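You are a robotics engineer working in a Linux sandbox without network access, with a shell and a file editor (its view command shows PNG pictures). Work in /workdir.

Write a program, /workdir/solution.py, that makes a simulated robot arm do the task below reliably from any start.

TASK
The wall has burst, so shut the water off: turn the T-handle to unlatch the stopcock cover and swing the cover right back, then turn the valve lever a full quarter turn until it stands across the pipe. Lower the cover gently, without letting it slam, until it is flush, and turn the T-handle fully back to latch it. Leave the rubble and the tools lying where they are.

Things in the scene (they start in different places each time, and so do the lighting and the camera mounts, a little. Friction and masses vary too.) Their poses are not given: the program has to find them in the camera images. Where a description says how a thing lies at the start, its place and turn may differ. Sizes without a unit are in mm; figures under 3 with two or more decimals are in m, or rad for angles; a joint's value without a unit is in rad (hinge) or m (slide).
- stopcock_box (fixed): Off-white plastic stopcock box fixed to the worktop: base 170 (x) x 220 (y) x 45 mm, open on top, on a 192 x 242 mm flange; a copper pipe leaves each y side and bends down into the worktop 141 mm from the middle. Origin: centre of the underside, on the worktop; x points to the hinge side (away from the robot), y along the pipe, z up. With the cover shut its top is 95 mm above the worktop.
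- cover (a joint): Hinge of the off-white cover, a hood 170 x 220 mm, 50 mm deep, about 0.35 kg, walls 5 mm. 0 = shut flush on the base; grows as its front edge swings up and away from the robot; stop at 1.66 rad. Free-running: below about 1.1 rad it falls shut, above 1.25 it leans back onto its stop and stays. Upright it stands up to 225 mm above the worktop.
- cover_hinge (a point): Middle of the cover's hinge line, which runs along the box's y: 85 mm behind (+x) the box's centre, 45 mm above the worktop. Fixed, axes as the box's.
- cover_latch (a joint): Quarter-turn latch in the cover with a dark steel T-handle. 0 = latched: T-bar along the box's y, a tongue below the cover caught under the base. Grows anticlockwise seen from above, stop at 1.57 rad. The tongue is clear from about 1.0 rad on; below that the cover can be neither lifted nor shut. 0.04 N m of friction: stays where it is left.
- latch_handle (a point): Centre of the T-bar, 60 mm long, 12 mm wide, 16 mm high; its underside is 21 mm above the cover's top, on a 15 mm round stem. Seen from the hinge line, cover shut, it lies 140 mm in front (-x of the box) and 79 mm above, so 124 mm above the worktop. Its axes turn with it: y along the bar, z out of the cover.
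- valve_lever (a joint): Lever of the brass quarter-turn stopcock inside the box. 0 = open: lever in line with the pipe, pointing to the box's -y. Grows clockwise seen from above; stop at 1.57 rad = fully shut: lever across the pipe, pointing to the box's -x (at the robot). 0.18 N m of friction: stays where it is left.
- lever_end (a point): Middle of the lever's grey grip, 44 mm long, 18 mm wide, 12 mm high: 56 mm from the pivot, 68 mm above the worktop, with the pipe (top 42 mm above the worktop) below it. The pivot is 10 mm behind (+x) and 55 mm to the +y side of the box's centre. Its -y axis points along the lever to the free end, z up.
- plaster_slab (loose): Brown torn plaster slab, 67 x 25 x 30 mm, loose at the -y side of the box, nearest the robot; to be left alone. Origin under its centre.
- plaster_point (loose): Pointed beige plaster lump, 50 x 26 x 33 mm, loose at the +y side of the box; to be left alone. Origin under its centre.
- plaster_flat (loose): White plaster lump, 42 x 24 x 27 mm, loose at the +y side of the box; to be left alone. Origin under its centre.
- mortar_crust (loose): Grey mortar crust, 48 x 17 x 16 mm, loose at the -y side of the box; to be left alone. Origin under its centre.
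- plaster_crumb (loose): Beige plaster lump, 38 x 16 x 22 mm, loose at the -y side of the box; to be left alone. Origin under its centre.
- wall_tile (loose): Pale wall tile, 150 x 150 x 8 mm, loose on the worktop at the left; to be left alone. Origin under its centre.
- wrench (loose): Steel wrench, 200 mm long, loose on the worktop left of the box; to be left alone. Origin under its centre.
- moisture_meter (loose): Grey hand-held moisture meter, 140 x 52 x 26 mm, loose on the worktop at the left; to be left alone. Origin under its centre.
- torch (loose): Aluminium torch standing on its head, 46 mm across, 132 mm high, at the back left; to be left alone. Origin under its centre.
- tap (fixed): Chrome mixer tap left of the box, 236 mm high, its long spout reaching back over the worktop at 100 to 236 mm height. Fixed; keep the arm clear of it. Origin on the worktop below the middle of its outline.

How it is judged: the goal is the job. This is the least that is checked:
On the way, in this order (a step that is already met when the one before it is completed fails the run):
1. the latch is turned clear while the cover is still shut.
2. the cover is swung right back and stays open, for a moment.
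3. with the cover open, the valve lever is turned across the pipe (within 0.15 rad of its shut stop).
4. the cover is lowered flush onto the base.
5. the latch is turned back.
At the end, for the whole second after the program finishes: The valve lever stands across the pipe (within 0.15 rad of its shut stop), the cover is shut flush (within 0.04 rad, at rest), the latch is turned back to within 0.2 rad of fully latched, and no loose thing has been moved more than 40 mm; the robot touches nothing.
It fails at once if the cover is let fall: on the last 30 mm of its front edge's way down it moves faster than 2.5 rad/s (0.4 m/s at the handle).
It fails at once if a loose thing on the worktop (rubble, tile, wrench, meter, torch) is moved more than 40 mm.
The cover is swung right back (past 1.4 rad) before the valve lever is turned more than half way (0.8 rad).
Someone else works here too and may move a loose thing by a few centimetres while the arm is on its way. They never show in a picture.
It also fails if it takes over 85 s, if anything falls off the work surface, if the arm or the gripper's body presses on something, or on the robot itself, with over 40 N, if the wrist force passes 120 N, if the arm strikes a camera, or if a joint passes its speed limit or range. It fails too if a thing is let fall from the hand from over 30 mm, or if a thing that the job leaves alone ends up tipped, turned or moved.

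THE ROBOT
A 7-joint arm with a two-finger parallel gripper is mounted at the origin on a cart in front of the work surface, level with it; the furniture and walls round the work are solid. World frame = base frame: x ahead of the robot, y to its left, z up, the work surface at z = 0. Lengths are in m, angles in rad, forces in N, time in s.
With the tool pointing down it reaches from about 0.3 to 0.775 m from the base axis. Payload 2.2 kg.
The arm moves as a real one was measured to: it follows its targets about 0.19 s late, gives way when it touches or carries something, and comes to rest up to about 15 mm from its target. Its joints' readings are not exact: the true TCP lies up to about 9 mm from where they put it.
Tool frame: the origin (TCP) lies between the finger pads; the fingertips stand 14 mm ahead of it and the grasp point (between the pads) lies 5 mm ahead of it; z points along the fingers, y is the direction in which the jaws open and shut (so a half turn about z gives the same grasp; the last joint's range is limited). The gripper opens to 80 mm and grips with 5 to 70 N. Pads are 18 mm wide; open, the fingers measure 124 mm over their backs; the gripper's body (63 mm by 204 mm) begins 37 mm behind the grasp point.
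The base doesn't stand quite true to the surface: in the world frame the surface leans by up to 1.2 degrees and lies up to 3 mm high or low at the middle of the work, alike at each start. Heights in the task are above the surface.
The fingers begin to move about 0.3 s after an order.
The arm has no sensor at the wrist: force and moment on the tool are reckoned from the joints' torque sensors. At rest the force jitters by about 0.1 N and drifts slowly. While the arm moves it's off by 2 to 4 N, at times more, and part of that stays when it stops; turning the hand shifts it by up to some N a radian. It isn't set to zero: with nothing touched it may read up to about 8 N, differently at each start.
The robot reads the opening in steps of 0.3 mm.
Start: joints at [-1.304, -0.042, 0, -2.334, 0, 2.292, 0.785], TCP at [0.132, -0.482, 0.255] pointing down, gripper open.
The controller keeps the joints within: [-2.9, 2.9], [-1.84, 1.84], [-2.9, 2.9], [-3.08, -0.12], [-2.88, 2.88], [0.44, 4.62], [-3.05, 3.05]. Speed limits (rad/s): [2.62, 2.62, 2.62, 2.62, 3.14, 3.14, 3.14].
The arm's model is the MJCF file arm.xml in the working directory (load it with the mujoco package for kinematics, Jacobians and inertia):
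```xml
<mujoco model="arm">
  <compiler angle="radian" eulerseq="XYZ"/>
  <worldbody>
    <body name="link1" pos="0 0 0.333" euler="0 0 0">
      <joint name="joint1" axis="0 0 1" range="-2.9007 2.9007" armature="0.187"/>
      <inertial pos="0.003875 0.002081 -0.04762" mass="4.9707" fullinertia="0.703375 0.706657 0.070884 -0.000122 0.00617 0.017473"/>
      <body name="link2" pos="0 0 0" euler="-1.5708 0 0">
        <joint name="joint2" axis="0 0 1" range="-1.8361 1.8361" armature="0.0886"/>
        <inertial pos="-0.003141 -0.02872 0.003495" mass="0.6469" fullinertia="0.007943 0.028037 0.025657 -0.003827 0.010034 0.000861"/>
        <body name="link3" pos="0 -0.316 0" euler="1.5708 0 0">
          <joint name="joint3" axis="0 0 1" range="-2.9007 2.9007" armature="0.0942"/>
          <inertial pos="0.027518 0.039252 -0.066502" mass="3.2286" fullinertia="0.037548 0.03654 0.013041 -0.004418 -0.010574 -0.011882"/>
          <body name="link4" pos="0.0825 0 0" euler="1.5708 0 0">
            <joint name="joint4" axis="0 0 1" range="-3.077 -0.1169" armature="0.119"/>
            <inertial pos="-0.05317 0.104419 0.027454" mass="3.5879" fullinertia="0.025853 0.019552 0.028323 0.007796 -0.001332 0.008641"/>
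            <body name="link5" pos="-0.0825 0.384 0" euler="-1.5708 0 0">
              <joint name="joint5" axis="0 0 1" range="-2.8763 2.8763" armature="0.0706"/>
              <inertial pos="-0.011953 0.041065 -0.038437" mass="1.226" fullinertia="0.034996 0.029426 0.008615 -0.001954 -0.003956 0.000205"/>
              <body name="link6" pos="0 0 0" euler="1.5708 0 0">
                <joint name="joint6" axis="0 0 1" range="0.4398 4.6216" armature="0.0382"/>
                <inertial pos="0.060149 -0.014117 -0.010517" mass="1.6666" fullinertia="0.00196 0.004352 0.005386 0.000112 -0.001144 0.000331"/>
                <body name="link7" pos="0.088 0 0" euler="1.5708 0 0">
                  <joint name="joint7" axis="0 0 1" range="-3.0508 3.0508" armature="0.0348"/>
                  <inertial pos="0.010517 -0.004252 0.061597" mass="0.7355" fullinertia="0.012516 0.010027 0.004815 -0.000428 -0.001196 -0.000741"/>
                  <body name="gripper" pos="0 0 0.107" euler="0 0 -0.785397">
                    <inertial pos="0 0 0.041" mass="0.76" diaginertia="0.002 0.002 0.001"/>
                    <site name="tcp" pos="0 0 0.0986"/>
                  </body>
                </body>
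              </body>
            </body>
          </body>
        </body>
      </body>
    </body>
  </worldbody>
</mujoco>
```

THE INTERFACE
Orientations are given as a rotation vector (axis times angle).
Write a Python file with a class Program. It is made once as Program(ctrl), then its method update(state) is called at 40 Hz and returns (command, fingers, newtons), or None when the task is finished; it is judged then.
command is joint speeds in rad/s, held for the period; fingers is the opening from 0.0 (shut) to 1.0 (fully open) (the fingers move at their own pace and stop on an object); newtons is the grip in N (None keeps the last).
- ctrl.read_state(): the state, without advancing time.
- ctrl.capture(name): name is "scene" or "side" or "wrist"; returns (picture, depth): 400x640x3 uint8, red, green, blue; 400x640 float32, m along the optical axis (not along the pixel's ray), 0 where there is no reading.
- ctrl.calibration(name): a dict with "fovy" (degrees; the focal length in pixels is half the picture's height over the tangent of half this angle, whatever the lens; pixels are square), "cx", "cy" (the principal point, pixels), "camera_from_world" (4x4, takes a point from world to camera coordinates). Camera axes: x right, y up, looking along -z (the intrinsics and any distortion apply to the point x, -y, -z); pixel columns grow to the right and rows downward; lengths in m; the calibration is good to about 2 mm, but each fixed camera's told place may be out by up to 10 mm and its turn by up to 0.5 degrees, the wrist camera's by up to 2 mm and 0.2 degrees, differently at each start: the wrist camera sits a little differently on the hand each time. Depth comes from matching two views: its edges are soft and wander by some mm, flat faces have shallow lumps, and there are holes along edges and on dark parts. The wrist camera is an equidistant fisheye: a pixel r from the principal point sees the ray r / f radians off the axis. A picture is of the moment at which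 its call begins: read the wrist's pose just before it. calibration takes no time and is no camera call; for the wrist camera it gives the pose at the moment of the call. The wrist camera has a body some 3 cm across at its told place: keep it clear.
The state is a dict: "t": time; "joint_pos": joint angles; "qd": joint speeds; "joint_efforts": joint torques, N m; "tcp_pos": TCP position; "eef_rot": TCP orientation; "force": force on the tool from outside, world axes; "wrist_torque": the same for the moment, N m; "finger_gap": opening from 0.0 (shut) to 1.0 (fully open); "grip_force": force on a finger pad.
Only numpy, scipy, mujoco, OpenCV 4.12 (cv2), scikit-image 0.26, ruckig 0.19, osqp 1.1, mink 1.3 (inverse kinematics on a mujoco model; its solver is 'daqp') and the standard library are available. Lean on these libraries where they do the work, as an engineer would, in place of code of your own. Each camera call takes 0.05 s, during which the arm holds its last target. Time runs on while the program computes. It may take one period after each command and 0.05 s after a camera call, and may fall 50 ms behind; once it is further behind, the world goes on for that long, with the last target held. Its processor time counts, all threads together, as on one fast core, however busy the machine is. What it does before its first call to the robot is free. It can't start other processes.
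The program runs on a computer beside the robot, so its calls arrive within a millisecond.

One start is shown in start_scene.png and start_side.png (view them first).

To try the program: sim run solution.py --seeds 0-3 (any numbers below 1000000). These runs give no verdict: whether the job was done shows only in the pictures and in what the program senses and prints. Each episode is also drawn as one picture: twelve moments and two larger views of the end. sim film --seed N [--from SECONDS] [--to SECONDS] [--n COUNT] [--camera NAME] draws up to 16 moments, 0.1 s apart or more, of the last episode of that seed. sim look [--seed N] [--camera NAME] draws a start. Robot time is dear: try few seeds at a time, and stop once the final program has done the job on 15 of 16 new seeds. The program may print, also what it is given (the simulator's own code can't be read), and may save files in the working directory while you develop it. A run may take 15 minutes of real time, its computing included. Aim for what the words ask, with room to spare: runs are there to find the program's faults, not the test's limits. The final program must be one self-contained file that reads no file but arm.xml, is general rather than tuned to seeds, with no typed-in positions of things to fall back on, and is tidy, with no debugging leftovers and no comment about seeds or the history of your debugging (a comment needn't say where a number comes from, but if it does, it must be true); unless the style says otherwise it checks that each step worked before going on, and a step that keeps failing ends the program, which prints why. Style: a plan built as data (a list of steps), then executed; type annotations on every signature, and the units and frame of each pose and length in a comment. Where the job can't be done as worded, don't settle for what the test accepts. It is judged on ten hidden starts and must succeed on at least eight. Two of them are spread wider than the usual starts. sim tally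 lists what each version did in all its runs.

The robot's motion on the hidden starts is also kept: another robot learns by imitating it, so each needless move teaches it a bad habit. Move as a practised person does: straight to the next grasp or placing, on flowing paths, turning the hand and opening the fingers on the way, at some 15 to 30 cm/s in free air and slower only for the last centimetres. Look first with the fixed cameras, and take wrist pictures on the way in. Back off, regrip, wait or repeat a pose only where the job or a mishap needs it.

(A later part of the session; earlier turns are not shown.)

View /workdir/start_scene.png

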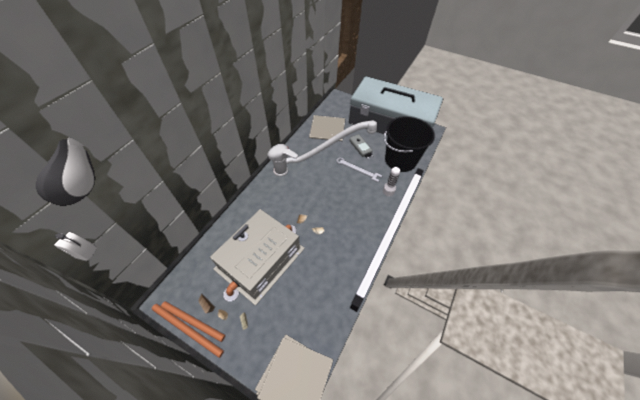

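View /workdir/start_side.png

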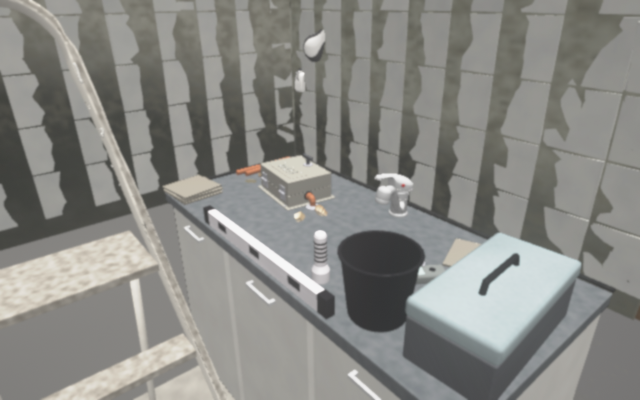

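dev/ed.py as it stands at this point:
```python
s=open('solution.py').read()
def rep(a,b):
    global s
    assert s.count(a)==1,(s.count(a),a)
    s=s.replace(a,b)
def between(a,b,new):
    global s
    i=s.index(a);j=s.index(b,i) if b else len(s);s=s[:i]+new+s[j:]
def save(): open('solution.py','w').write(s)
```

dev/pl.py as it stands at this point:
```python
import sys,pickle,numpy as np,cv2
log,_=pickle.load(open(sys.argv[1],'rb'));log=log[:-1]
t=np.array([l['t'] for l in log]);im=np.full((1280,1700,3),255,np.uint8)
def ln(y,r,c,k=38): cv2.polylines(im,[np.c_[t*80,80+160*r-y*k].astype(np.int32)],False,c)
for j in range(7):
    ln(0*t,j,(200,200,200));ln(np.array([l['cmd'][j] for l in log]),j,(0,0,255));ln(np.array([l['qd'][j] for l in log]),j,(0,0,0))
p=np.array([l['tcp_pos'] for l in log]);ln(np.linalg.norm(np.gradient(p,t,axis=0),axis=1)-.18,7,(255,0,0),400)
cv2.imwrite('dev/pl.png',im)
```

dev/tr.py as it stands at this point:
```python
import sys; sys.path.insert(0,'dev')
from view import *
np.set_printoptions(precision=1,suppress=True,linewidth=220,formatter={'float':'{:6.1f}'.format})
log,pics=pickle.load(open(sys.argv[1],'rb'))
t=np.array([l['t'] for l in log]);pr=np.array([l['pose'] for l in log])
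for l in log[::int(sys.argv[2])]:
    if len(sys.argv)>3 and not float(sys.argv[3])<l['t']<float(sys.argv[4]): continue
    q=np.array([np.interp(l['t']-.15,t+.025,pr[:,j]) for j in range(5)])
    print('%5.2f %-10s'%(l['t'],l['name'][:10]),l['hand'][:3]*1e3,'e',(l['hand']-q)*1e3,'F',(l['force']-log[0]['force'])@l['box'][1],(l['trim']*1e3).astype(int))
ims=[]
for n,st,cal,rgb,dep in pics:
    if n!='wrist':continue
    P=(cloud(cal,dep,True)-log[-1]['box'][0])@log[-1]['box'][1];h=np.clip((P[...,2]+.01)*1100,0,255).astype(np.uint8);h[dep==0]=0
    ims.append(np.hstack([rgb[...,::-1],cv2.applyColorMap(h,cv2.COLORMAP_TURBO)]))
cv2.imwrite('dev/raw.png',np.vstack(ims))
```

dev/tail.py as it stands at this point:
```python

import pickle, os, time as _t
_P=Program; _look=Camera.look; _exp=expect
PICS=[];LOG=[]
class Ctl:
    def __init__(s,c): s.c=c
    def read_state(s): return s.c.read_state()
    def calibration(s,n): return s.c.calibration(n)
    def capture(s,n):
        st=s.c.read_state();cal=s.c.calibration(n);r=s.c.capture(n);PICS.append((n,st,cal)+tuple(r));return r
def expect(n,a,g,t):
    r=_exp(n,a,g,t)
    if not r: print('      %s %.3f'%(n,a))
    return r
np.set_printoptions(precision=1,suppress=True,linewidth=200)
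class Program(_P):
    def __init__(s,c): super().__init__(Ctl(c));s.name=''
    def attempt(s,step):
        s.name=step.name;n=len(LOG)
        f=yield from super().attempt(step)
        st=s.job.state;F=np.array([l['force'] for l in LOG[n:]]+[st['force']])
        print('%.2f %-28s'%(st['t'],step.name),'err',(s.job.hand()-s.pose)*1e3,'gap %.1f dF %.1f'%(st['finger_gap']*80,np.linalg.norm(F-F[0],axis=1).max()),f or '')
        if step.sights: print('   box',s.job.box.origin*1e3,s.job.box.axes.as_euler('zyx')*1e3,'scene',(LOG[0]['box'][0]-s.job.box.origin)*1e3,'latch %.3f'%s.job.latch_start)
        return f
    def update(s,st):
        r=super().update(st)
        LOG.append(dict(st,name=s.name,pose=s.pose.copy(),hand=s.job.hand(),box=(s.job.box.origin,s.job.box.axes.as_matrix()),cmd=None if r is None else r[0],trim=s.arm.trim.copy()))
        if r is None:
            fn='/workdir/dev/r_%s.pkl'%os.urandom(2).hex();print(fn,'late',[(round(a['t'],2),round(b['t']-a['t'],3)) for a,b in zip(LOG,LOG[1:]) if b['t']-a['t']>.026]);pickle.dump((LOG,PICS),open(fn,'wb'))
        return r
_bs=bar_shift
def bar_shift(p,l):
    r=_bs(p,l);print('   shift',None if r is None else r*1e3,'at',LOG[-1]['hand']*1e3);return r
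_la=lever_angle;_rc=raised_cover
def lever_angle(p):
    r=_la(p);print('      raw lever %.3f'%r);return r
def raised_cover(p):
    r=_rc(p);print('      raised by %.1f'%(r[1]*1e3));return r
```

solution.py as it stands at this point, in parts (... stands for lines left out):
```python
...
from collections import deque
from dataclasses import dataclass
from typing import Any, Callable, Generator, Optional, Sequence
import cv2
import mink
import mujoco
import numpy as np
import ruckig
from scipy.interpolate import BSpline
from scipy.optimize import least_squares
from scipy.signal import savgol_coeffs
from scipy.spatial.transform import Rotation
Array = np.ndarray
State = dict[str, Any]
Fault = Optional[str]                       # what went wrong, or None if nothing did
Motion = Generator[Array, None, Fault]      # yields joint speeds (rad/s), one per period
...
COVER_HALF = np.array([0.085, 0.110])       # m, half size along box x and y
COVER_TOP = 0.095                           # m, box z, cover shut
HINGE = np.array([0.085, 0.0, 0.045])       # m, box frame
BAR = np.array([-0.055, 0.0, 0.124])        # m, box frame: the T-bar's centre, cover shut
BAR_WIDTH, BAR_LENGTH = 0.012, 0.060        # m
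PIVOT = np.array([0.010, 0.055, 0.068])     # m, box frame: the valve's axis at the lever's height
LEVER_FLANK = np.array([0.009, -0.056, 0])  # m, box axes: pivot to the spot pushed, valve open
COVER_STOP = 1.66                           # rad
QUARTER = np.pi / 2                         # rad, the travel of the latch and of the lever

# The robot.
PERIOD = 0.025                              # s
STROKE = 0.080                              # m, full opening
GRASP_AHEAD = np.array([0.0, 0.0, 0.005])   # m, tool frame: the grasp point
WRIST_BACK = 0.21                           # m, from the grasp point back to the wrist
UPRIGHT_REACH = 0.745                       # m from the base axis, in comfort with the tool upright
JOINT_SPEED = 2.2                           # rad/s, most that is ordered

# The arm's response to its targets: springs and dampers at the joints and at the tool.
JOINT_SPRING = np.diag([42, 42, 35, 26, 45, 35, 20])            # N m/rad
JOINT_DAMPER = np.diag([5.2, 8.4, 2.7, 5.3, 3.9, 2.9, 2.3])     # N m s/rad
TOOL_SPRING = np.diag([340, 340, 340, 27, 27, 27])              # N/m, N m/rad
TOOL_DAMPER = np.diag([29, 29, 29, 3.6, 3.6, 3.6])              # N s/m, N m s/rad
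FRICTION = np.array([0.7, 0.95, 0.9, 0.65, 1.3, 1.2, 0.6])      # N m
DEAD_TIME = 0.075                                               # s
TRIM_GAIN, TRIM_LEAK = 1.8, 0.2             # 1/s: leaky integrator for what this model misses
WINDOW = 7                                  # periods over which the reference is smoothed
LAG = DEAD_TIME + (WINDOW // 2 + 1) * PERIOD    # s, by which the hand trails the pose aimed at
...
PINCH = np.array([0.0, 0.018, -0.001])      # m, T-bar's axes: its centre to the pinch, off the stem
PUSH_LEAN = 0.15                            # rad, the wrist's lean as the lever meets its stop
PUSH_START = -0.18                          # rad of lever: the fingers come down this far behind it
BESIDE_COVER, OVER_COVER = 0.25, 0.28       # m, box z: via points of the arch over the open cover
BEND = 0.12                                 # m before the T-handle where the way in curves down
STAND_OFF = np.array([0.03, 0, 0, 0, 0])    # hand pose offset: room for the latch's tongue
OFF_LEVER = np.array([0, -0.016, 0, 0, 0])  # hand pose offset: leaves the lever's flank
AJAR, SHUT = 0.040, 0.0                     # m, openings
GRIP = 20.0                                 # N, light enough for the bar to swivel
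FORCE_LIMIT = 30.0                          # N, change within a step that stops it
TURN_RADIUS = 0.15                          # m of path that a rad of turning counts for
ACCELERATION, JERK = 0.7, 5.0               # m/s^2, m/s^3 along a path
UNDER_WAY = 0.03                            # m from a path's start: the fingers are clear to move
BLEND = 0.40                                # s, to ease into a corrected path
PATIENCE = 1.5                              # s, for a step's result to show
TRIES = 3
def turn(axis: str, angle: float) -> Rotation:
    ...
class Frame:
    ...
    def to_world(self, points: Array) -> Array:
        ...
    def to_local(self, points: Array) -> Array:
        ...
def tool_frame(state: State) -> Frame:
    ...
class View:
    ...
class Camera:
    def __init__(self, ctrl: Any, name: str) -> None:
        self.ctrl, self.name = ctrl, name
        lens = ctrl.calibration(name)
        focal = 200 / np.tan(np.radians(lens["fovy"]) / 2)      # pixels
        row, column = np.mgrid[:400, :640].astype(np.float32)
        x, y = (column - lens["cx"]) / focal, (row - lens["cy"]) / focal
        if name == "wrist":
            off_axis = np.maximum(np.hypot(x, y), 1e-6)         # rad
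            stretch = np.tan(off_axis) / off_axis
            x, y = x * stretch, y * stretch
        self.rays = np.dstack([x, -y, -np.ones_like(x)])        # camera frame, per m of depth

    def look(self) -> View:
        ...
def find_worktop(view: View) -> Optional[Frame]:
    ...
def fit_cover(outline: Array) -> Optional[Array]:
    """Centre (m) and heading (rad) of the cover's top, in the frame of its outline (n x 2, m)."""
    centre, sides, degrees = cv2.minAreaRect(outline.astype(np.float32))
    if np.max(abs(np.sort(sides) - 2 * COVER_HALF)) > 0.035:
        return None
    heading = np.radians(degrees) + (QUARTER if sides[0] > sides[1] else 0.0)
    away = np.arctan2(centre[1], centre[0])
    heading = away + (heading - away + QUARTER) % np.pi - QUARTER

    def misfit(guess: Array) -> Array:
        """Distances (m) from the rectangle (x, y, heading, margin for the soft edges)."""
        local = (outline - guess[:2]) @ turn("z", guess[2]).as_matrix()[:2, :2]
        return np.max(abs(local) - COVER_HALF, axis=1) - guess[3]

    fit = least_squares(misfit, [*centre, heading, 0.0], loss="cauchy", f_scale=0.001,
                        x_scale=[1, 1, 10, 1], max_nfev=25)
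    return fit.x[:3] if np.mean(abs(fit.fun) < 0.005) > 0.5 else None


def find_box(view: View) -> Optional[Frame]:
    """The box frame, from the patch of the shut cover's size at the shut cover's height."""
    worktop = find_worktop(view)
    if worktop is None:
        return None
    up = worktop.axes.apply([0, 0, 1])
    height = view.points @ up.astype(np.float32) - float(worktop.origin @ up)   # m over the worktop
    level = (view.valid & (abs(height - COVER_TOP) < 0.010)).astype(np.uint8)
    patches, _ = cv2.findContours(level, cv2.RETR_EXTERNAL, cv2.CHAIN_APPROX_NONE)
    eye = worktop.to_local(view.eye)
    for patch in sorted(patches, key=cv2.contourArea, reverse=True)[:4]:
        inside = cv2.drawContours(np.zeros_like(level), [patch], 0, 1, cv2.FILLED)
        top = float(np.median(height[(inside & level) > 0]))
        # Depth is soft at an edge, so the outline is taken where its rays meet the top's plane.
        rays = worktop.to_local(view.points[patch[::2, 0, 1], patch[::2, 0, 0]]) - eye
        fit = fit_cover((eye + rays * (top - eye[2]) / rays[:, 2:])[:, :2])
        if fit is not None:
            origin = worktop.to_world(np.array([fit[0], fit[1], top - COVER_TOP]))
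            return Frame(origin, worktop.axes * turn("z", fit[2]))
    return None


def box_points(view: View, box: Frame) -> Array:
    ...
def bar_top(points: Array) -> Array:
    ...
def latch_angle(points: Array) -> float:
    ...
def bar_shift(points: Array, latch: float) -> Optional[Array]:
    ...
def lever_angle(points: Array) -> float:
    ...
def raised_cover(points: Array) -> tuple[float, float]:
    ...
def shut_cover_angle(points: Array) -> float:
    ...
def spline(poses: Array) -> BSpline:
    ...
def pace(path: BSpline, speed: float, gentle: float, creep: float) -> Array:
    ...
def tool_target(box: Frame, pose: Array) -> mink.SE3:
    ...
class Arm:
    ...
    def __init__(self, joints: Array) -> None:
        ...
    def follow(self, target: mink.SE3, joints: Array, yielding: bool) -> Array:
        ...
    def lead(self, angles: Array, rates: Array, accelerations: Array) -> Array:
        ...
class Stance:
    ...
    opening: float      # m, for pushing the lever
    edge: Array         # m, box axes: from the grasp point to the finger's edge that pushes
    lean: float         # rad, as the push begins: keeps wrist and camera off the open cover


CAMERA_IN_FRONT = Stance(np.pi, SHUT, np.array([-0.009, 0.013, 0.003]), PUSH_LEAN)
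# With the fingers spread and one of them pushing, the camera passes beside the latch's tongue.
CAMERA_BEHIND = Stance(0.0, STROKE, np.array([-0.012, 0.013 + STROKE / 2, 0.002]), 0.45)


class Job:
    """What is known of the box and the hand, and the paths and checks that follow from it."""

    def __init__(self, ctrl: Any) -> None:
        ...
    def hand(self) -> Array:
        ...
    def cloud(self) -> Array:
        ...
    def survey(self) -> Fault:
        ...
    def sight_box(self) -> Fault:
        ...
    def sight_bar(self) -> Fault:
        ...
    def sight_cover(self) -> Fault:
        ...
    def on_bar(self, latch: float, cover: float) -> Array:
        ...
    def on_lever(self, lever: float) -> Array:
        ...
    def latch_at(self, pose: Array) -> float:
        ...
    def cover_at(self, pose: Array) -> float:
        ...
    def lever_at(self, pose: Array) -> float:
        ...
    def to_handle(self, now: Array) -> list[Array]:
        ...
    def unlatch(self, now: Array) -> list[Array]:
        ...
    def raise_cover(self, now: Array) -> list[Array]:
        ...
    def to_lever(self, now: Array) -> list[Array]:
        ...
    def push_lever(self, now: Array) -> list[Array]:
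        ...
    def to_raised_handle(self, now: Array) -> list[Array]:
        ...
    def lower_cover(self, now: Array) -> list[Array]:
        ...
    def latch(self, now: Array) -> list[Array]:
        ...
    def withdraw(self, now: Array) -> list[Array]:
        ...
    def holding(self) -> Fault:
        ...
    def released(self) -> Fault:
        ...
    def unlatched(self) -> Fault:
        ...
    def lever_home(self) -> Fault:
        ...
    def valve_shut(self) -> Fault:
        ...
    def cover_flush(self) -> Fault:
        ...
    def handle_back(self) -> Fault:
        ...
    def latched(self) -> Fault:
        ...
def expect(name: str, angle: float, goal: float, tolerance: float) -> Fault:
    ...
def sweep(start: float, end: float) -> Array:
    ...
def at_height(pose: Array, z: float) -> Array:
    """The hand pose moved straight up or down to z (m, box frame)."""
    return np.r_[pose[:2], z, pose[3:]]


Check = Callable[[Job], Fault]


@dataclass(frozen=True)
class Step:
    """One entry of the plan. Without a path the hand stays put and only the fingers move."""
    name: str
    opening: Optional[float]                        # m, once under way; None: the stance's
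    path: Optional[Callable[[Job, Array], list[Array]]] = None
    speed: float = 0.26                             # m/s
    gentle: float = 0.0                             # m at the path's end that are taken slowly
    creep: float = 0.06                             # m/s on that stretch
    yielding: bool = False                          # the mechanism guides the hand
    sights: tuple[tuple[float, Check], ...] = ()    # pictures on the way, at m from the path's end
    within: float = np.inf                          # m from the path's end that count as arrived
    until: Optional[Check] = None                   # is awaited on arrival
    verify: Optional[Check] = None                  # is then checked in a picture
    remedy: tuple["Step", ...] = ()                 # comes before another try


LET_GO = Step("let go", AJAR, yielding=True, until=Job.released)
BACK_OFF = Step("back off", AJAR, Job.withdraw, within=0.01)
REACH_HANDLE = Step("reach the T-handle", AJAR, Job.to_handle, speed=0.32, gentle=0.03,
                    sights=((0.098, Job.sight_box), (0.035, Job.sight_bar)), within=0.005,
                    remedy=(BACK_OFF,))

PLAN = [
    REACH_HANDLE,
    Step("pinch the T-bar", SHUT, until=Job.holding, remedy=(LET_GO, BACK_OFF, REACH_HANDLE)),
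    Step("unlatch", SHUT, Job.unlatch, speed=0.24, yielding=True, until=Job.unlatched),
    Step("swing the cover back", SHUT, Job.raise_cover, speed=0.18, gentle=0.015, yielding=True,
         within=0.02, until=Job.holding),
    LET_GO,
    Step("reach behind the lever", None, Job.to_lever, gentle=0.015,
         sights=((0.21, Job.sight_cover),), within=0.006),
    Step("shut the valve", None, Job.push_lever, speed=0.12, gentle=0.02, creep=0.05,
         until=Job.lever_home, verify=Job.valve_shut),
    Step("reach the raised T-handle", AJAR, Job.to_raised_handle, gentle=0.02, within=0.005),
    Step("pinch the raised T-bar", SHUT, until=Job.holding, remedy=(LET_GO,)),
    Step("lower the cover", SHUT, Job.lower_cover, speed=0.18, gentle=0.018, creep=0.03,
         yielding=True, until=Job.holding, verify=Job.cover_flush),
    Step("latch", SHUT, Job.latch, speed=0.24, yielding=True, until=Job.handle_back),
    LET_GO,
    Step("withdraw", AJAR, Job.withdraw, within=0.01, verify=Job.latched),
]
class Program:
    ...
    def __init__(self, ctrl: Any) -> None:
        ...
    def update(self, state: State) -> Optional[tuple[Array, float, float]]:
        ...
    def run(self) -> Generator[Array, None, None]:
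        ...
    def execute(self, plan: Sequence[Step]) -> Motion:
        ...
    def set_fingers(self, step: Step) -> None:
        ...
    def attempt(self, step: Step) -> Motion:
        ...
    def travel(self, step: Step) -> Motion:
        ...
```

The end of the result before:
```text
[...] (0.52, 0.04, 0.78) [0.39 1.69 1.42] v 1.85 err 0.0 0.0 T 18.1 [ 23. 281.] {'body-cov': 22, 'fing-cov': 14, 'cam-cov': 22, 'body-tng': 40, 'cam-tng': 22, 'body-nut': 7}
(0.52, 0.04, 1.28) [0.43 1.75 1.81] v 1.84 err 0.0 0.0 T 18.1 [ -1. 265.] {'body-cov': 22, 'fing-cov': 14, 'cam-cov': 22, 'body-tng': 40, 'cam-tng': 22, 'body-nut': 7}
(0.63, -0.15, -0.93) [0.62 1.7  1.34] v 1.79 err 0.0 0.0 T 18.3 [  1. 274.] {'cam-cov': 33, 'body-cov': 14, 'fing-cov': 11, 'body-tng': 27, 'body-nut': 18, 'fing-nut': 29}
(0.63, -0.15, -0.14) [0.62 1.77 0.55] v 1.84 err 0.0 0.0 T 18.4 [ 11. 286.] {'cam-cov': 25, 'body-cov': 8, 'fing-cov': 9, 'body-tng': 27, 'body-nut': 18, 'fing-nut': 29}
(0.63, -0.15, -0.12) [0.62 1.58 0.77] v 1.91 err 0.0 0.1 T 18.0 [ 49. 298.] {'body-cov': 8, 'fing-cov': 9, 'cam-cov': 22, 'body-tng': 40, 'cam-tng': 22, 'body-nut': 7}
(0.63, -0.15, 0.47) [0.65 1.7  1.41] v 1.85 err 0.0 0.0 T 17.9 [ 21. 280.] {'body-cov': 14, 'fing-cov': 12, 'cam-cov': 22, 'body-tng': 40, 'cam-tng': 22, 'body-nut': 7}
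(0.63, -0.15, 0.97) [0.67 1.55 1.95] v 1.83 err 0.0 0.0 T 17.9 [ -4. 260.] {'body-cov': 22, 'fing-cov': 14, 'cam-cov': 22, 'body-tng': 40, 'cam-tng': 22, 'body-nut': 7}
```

```bash
cd /workdir; cat > dev/e5.py <<'E'
from ed import *
rep("UPRIGHT_REACH = 0.745","UPRIGHT_REACH = 0.755")
rep("(0.098, Job.sight_box)","(0.092, Job.sight_box)")
rep("0.002]), 0.45)","0.001]), 0.42)")
rep('''        # Depth is soft at an edge, so the outline is taken where its rays meet the top's plane.
        rays = worktop.to_local(view.points[patch[::2, 0, 1], patch[::2, 0, 0]]) - eye
''','''        column, row = patch[::2, 0].T
        edge = (row > 0) & (row < ROWS - 1) & (column > 0) & (column < COLUMNS - 1)
        # Depth is soft at an edge, so the outline is taken where its rays meet the top's plane.
        rays = worktop.to_local(view.points[row[edge], column[edge]]) - eye
''')
rep("    centre, sides, degrees =","    if len(outline) < 20:\n        return None\n    centre, sides, degrees =")
rep("focal = 200 / np.tan(np.radians(lens[\"fovy\"]) / 2)      #","focal = ROWS / 2 / np.tan(np.radians(lens[\"fovy\"]) / 2)  #")
rep("[:400, :640]","[:ROWS, :COLUMNS]")
rep("JOINT_SPEED = 2.2 ","ROWS, COLUMNS = 400, 640                    # pixels in a picture\nJOINT_SPEED = 2.2 ")
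save()
E
python dev/e5.py; sed -i 's/if step.sights:/if len(step.sights)==2:/' dev/tail.py; cat solution.py dev/tail.py > dev/dbg.py; (sim run dev/dbg.py --seeds 137; sim run dev/dbg.py --seeds 142) | tee dev/out.txt;  f=$(grep -o '/workdir/dev/r_.....pkl' dev/out.txt | tail -1); python dev/pl.py $f; python dev/tr.py $f 5 8.3 15 | cut -c1-110; sim film --seed 142 --from 8.5 --to 14 --n 12 --camera wrist; cp "$(ls -t pics/part* | head -1)" dev/f.png
```

View /workdir/dev/raw.png

View /workdir/dev/f.png

```text
seed 137: ran (22.77 s)
  peaks (forces smoothed over 0.04 s; joint_speed as a share of its limit): {'wrist_N': 8.29, 'joint_speed': 0.53}
  printed:
       shift [-0.5  3.7  0. ] at [ -62.2   12.7  172.2 1612.7   -7.7]
    3.88 reach the T-handle           err [-0.5 -0.5  2.6 -2.4 -0.2] gap 39.9 dF 5.9 
       box [632.5 -54.    5. ] [-68.  -16.6 -26. ] scene [-15.5  -4.9  -5.9] latch 0.085
    4.53 pinch the T-bar              err [-0.5 -0.   0.1 -1.6 -0.7] gap 11.8 dF 3.9 
          latch 1.549
    5.95 unlatch                      err [ -1.7  -1.3  -0.1 -21.4 -11.2] gap 11.8 dF 11.0 
    8.18 swing the cover back         err [-4.3 -1.8  1.4 -7.1 -8.8] gap 11.8 dF 8.8 
    8.60 let go                       err [-2.1 -1.   0.2 -6.3 -6. ] gap 20.4 dF 2.8 
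          raised by -1.6
          cover 1.664
    10.82 reach behind the lever       err [-0.1  0.8  2.2 -3.8 -1. ] gap 0.6 dF 3.7 
          lever 1.523
          lever 1.521
          lever 1.520
          lever 1.521
          lever 1.521
          lever 1.521
          lever 1.521
          lever 1.521
          lever 1.522
          raw lever 1.586
          lever 1.571
    12.47 shut the valve               err [ 2.5 -8.1 -0.4 -3.6  0.2] gap 0.6 dF 12.0 
    14.93 reach the raised T-handle    err [0.1 2.1 1.9 1.7 1.5] gap 39.9 dF 8.9 
    15.55 pinch the raised T-bar       err [ 0.1 -1.   0.4 -0.6  1.1] gap 12.1 dF 4.5 
          cover -0.001
    18.32 lower the cover              err [ 0.9 -1.8  3.7 -0.7 -0.5] gap 11.8 dF 15.1 
          latch 0.000
    19.88 latch                        err [-0.5 -0.9  3.9  7.9  4.2] gap 11.8 dF 7.7 
    20.30 let go                       err [-0.7 -1.2  3.4  2.7  3.3] gap 20.4 dF 4.2 
          cover 0.002
          latch 0.003
    21.43 withdraw                     err [ 2.  -1.7  0.1  3.  -0.1] gap 39.9 dF 3.3 
    The water is off and the cover is latched.
    /workdir/dev/r_a423.pkl late [(0.0, 0.075), (2.73, 0.075), (3.17, 0.075), (9.47, 0.075), (12.47, 0.075), (18.32, 0.075)]
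seed 137 drawn, picture: /workdir/pics/film_16_137.png
1 run
seed 142: ran (21.92 s)
  peaks (forces smoothed over 0.04 s; joint_speed as a share of its limit): {'wrist_N': 9.08, 'joint_speed': 0.53}
  printed:
       shift [3.8 1.5 0. ] at [  -56.5    17.    168.8 -1524.1     1.6]
    3.02 reach the T-handle           err [-0.6 -0.1  4.   1.6  2.7] gap 39.9 dF 4.4 
       box [ 530.5 -135.1    5.3] [517.2 -11.9 -27. ] scene [-7.3  5.7 -9. ] latch 0.088
    3.65 pinch the T-bar              err [-0.2  0.5  0.3  2.8  2.2] gap 12.1 dF 10.1 
          latch 1.549
    5.08 unlatch                      err [  1.3   1.9  -0.  -21.9   1.9] gap 11.8 dF 14.1 
    7.30 swing the cover back         err [-1.8  0.8  1.9 -2.2 -0.9] gap 11.8 dF 8.4 
    7.72 let go                       err [-0.3  0.8  1.1 -1.3 -0.5] gap 20.4 dF 1.3 
          raised by -0.1
          cover 1.668
    9.97 reach behind the lever       err [ 0.8  0.1  2.9 -1.1  1.9] gap 80.1 dF 4.4 
          lever 1.571
          lever 1.571
          lever 1.571
          lever 1.571
          lever 1.571
          lever 1.571
          lever 1.571
          lever 1.571
          raw lever 1.687
          lever 1.571
    11.68 shut the valve               err [-1.5 -5.4 -0.6 -2.3  1.2] gap 79.8 dF 11.1 
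    14.10 reach the raised T-handle    err [ 1.  -0.6  2.3  0.   6.5] gap 39.9 dF 8.2 
    14.75 pinch the raised T-bar       err [1.  0.9 0.2 2.7 3.9] gap 11.8 dF 13.2 
          cover -0.004
    17.50 lower the cover              err [  2.2   1.7   3.2 -10.4   3.7] gap 11.8 dF 15.9 
          latch 0.000
    19.05 latch                        err [0.3 1.8 3.6 9.3 2.9] gap 11.8 dF 8.5 
    19.48 let go                       err [0.  2.  2.9 5.2 0.8] gap 20.4 dF 3.0 
          cover 0.001
          latch 0.004
    20.57 withdraw                     err [-2.  -2.6  0.6 -1.7 -6.9] gap 39.9 dF 3.7 
    The water is off and the cover is latched.
    /workdir/dev/r_2ad0.pkl late [(0.0, 0.075), (1.9, 0.075), (2.35, 0.075), (8.62, 0.075), (11.68, 0.075), (17.5, 0.075)]
seed 142 drawn, picture: /workdir/pics/film_17_142.png
1 run
 8.40 reach behi [ 152.3  -11.9  256.2] e [   1.6   -2.3    1.4   -7.2    1.4] F [  -2.5   -2.0    0.1] [ 4 -6
 8.53 reach behi [ 124.7  -21.7  266.2] e [   0.8   -2.8    0.6   -5.2    2.1] F [  -1.8   -1.9    0.4] [ 4 -7
 8.70 reach behi [  83.2  -32.6  265.1] e [  -0.2   -1.0   -1.5   -1.7    0.6] F [  -2.7   -2.3    1.2] [ 6 -6
 8.82 reach behi [  57.1  -37.7  256.1] e [  -2.0    1.0   -2.1   -1.1  -10.5] F [  -4.5   -1.5    1.3] [  9  
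 8.95 reach behi [  41.6  -40.1  240.3] e [  -0.5    3.6   -3.4    2.7   -5.2] F [  -4.1   -1.7    1.1] [  9  
 9.07 reach behi [  33.5  -42.2  215.3] e [   4.7    5.8    0.2    6.6   -4.6] F [  -4.0   -2.3    0.3] [  6  
 9.20 reach behi [  30.0  -45.5  183.7] e [   5.3    4.5    0.7    6.4   -3.1] F [  -4.0   -2.1   -0.2] [  3  
 9.32 reach behi [  27.8  -48.6  149.5] e [   2.2    2.4   -1.1    4.1   -4.7] F [  -5.0   -2.4   -0.0] [ 0 -3
 9.45 reach behi [  30.1  -51.1  118.1] e [   0.8    0.2   -1.6    2.6   -4.1] F [  -4.2   -2.2    0.0] [ 0 -4
 9.57 reach behi [  34.3  -52.1   95.6] e [   0.9   -0.6   -1.6    1.9   -2.2] F [  -3.2   -0.9   -0.0] [-1 -5
 9.70 reach behi [  37.7  -51.8   83.6] e [   1.6   -0.3   -1.5    0.9   -0.6] F [  -3.5   -0.6    0.7] [-2 -6
 9.82 reach behi [  40.0  -51.3   76.8] e [   2.0    0.2   -0.8   -0.3    0.7] F [  -4.7   -2.2   -1.1] [-2 -7
 9.95 reach behi [  41.5  -51.4   70.9] e [   1.6    0.1    0.4   -1.0    1.7] F [  -3.6   -1.0   -0.1] [-3 -7
10.07 shut the v [  41.8  -51.4   68.0] e [   0.9    0.1    1.0   -1.4    2.5] F [  -3.4   -1.1    0.0] [-2 -7
10.20 shut the v [  41.7  -51.5   68.0] e [   1.2    0.1    1.0   -1.5    3.3] F [  -3.6   -1.1    0.5] [-2 -7
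10.32 shut the v [  38.0  -53.9   67.8] e [   2.8   -0.8    0.8    2.3    5.1] F [  -1.7   -0.7   -1.4] [-2 -7
10.45 shut the v [  26.4  -55.7   67.1] e [   4.0   -1.0    0.1    2.6    4.4] F [  -2.2   -2.4   -0.9] [-2 -8
10.57 shut the v [  12.9  -54.5   67.0] e [   4.3   -1.4   -0.0   -0.5    3.3] F [   1.6   -3.3   -2.3] [-2 -9
10.70 shut the v [   2.2  -51.6   67.5] e [   6.5   -3.4    0.5   -2.1    5.4] F [  -0.3   -6.5   -0.9] [ -3 -
10.82 shut the v [  -9.1  -46.1   67.6] e [   6.6   -5.8    0.6   -1.7    7.5] F [  -0.4   -8.9   -1.4] [ -4 -
10.95 shut the v [ -20.4  -37.0   67.1] e [   4.3   -7.0    0.1   -1.4    7.4] F [  -1.0   -6.4   -1.3] [ -4 -
11.07 shut the v [ -28.1  -27.8   66.7] e [   1.4   -6.2   -0.3   -2.9    4.0] F [  -0.4   -6.7   -0.4] [ -3 -
11.20 shut the v [ -32.0  -20.4   66.4] e [  -0.3   -4.2   -0.6   -2.7    1.4] F [  -1.5   -6.2   -0.6] [ -3 -
11.32 shut the v [ -34.4  -14.3   66.4] e [  -1.1   -3.7   -0.6   -2.9    1.6] F [   0.4   -5.6   -1.8] [ -3 -
11.45 shut the v [ -35.8   -8.6   66.2] e [  -1.5   -3.6   -0.8   -2.0    1.7] F [  -1.9   -6.3   -1.1] [ -2 -
11.57 shut the v [ -36.3   -6.8   66.4] e [  -1.7   -5.3   -0.6   -3.2    1.7] F [  -1.7   -7.1   -2.2] [ -2 -
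11.75 reach the  [ -36.2   -6.7   66.4] e [  -1.5   -5.4   -0.6   -2.3    1.2] F [  -2.6   -7.9   -2.8] [ -2 -
11.88 reach the  [ -36.2   -6.7   66.4] e [  -1.5   -5.3   -0.6   -2.3    1.2] F [  -2.6   -7.6   -2.6] [ -2 -
12.00 reach the  [ -36.4   -6.9   66.5] e [  -1.7   -4.0   -1.0   -3.5   -0.8] F [  -3.3   -5.4   -2.1] [ -3 -
12.12 reach the  [ -36.9   -7.9   71.5] e [  -2.2    2.9   -2.5   -0.9   -9.3] F [  -5.1   -1.6   -3.2] [ -4 -
12.25 reach the  [ -35.9  -10.2   92.3] e [  -1.2    6.5   -1.8    6.3  -11.2] F [  -2.4   -2.8   -2.7] [ -5 -
12.38 reach the  [ -34.4  -11.2  124.3] e [   0.2    6.2   -0.1    6.9   -9.2] F [  -3.8   -2.7   -2.8] [ -7 -
12.50 reach the  [ -32.0  -10.3  157.6] e [  -0.2    6.6    0.8    6.6   -8.0] F [  -4.5   -1.7   -0.3] [ -9 -
12.62 reach the  [ -22.8   -8.9  187.7] e [  -2.2    6.2    0.7    5.4   -7.9] F [  -4.3   -1.6   -1.4] [ -9 -
12.75 reach the  [  -4.5   -7.6  213.4] e [  -3.3    4.6    0.5    3.2   -7.1] F [  -5.2   -1.5   -0.3] [ -8 -
12.88 reach the  [  19.5   -5.1  235.3] e [  -3.2    3.7    0.9    1.5   -5.5] F [  -5.9   -1.5   -0.6] [-7 -9
13.00 reach the  [  47.6   -2.7  252.7] e [  -2.2    3.1    0.8    0.7   -3.9] F [  -5.1   -1.4   -0.2] [-7 -7
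13.12 reach the  [  78.4   -0.9  264.4] e [  -0.9    2.4   -0.4    0.4   -3.1] F [  -4.2   -2.0    1.2] [-6 -5
13.25 reach the  [ 110.8    0.2  270.0] e [   0.1    1.8   -2.1    0.3   -2.9] F [  -5.2   -1.5   -0.3] [-6 -5
13.38 reach the  [ 142.7    0.8  264.9] e [   0.1    1.4   -3.6   -0.2   -2.3] F [  -4.6   -1.9    2.0] [-5 -6
13.50 reach the  [ 165.0    0.8  246.7] e [  -0.2    0.9   -2.2   -1.2   -1.2] F [  -1.0   -2.1    1.3] [-4 -6
13.62 reach the  [ 173.3    0.5  228.6] e [   0.2    0.6   -0.4   -1.3    1.1] F [  -3.5   -2.1    0.0] [-2 -6
13.75 reach the  [ 175.8   -0.2  217.9] e [   0.5   -0.2   -0.0   -0.6    5.0] F [  -3.5   -2.4    0.8] [-1 -6
13.88 reach the  [ 177.0   -0.6  210.4] e [   0.8   -0.6    0.1   -0.4    6.2] F [  -4.5   -1.9    1.6] [ 0 -7
14.00 reach the  [ 177.6   -0.8  202.9] e [   1.0   -0.8    0.0   -0.1    6.5] F [  -3.6   -1.8    1.9] [ 1 -7
14.12 pinch the  [ 177.7   -0.5  196.7] e [   1.0   -0.5    0.2    0.1    6.5] F [  -4.5   -2.1   -0.1] [ 3 -7
14.25 pinch the  [ 177.5   -0.4  195.5] e [   0.8   -0.4    0.3    0.1    5.7] F [  -4.4   -1.7    2.0] [ 4 -7
14.38 pinch the  [ 177.5   -0.4  195.5] e [   0.7   -0.4    0.3    0.1    5.7] F [  -4.7   -1.9    1.4] [ 5 -8
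14.50 pinch the  [ 177.5   -0.4  195.5] e [   0.7   -0.4    0.2    0.1    5.7] F [  -4.3   -2.2    1.5] [ 7 -8
14.62 pinch the  [ 177.5   -0.3  195.5] e [   0.8   -0.3    0.2    0.2    5.7] F [  -4.5   -2.2    1.4] [ 8 -8
14.75 lower the  [ 177.8    0.9  195.5] e [   1.0    0.9    0.2    2.7    3.9] F [  -9.8   -5.1    1.0] [  9  
14.88 lower the  [ 177.7    0.8  195.5] e [   0.9    0.8    0.2    4.3    2.3] F [  -6.5   -0.2    1.8] [  9  
picture: /workdir/pics/part_2_142.png
```

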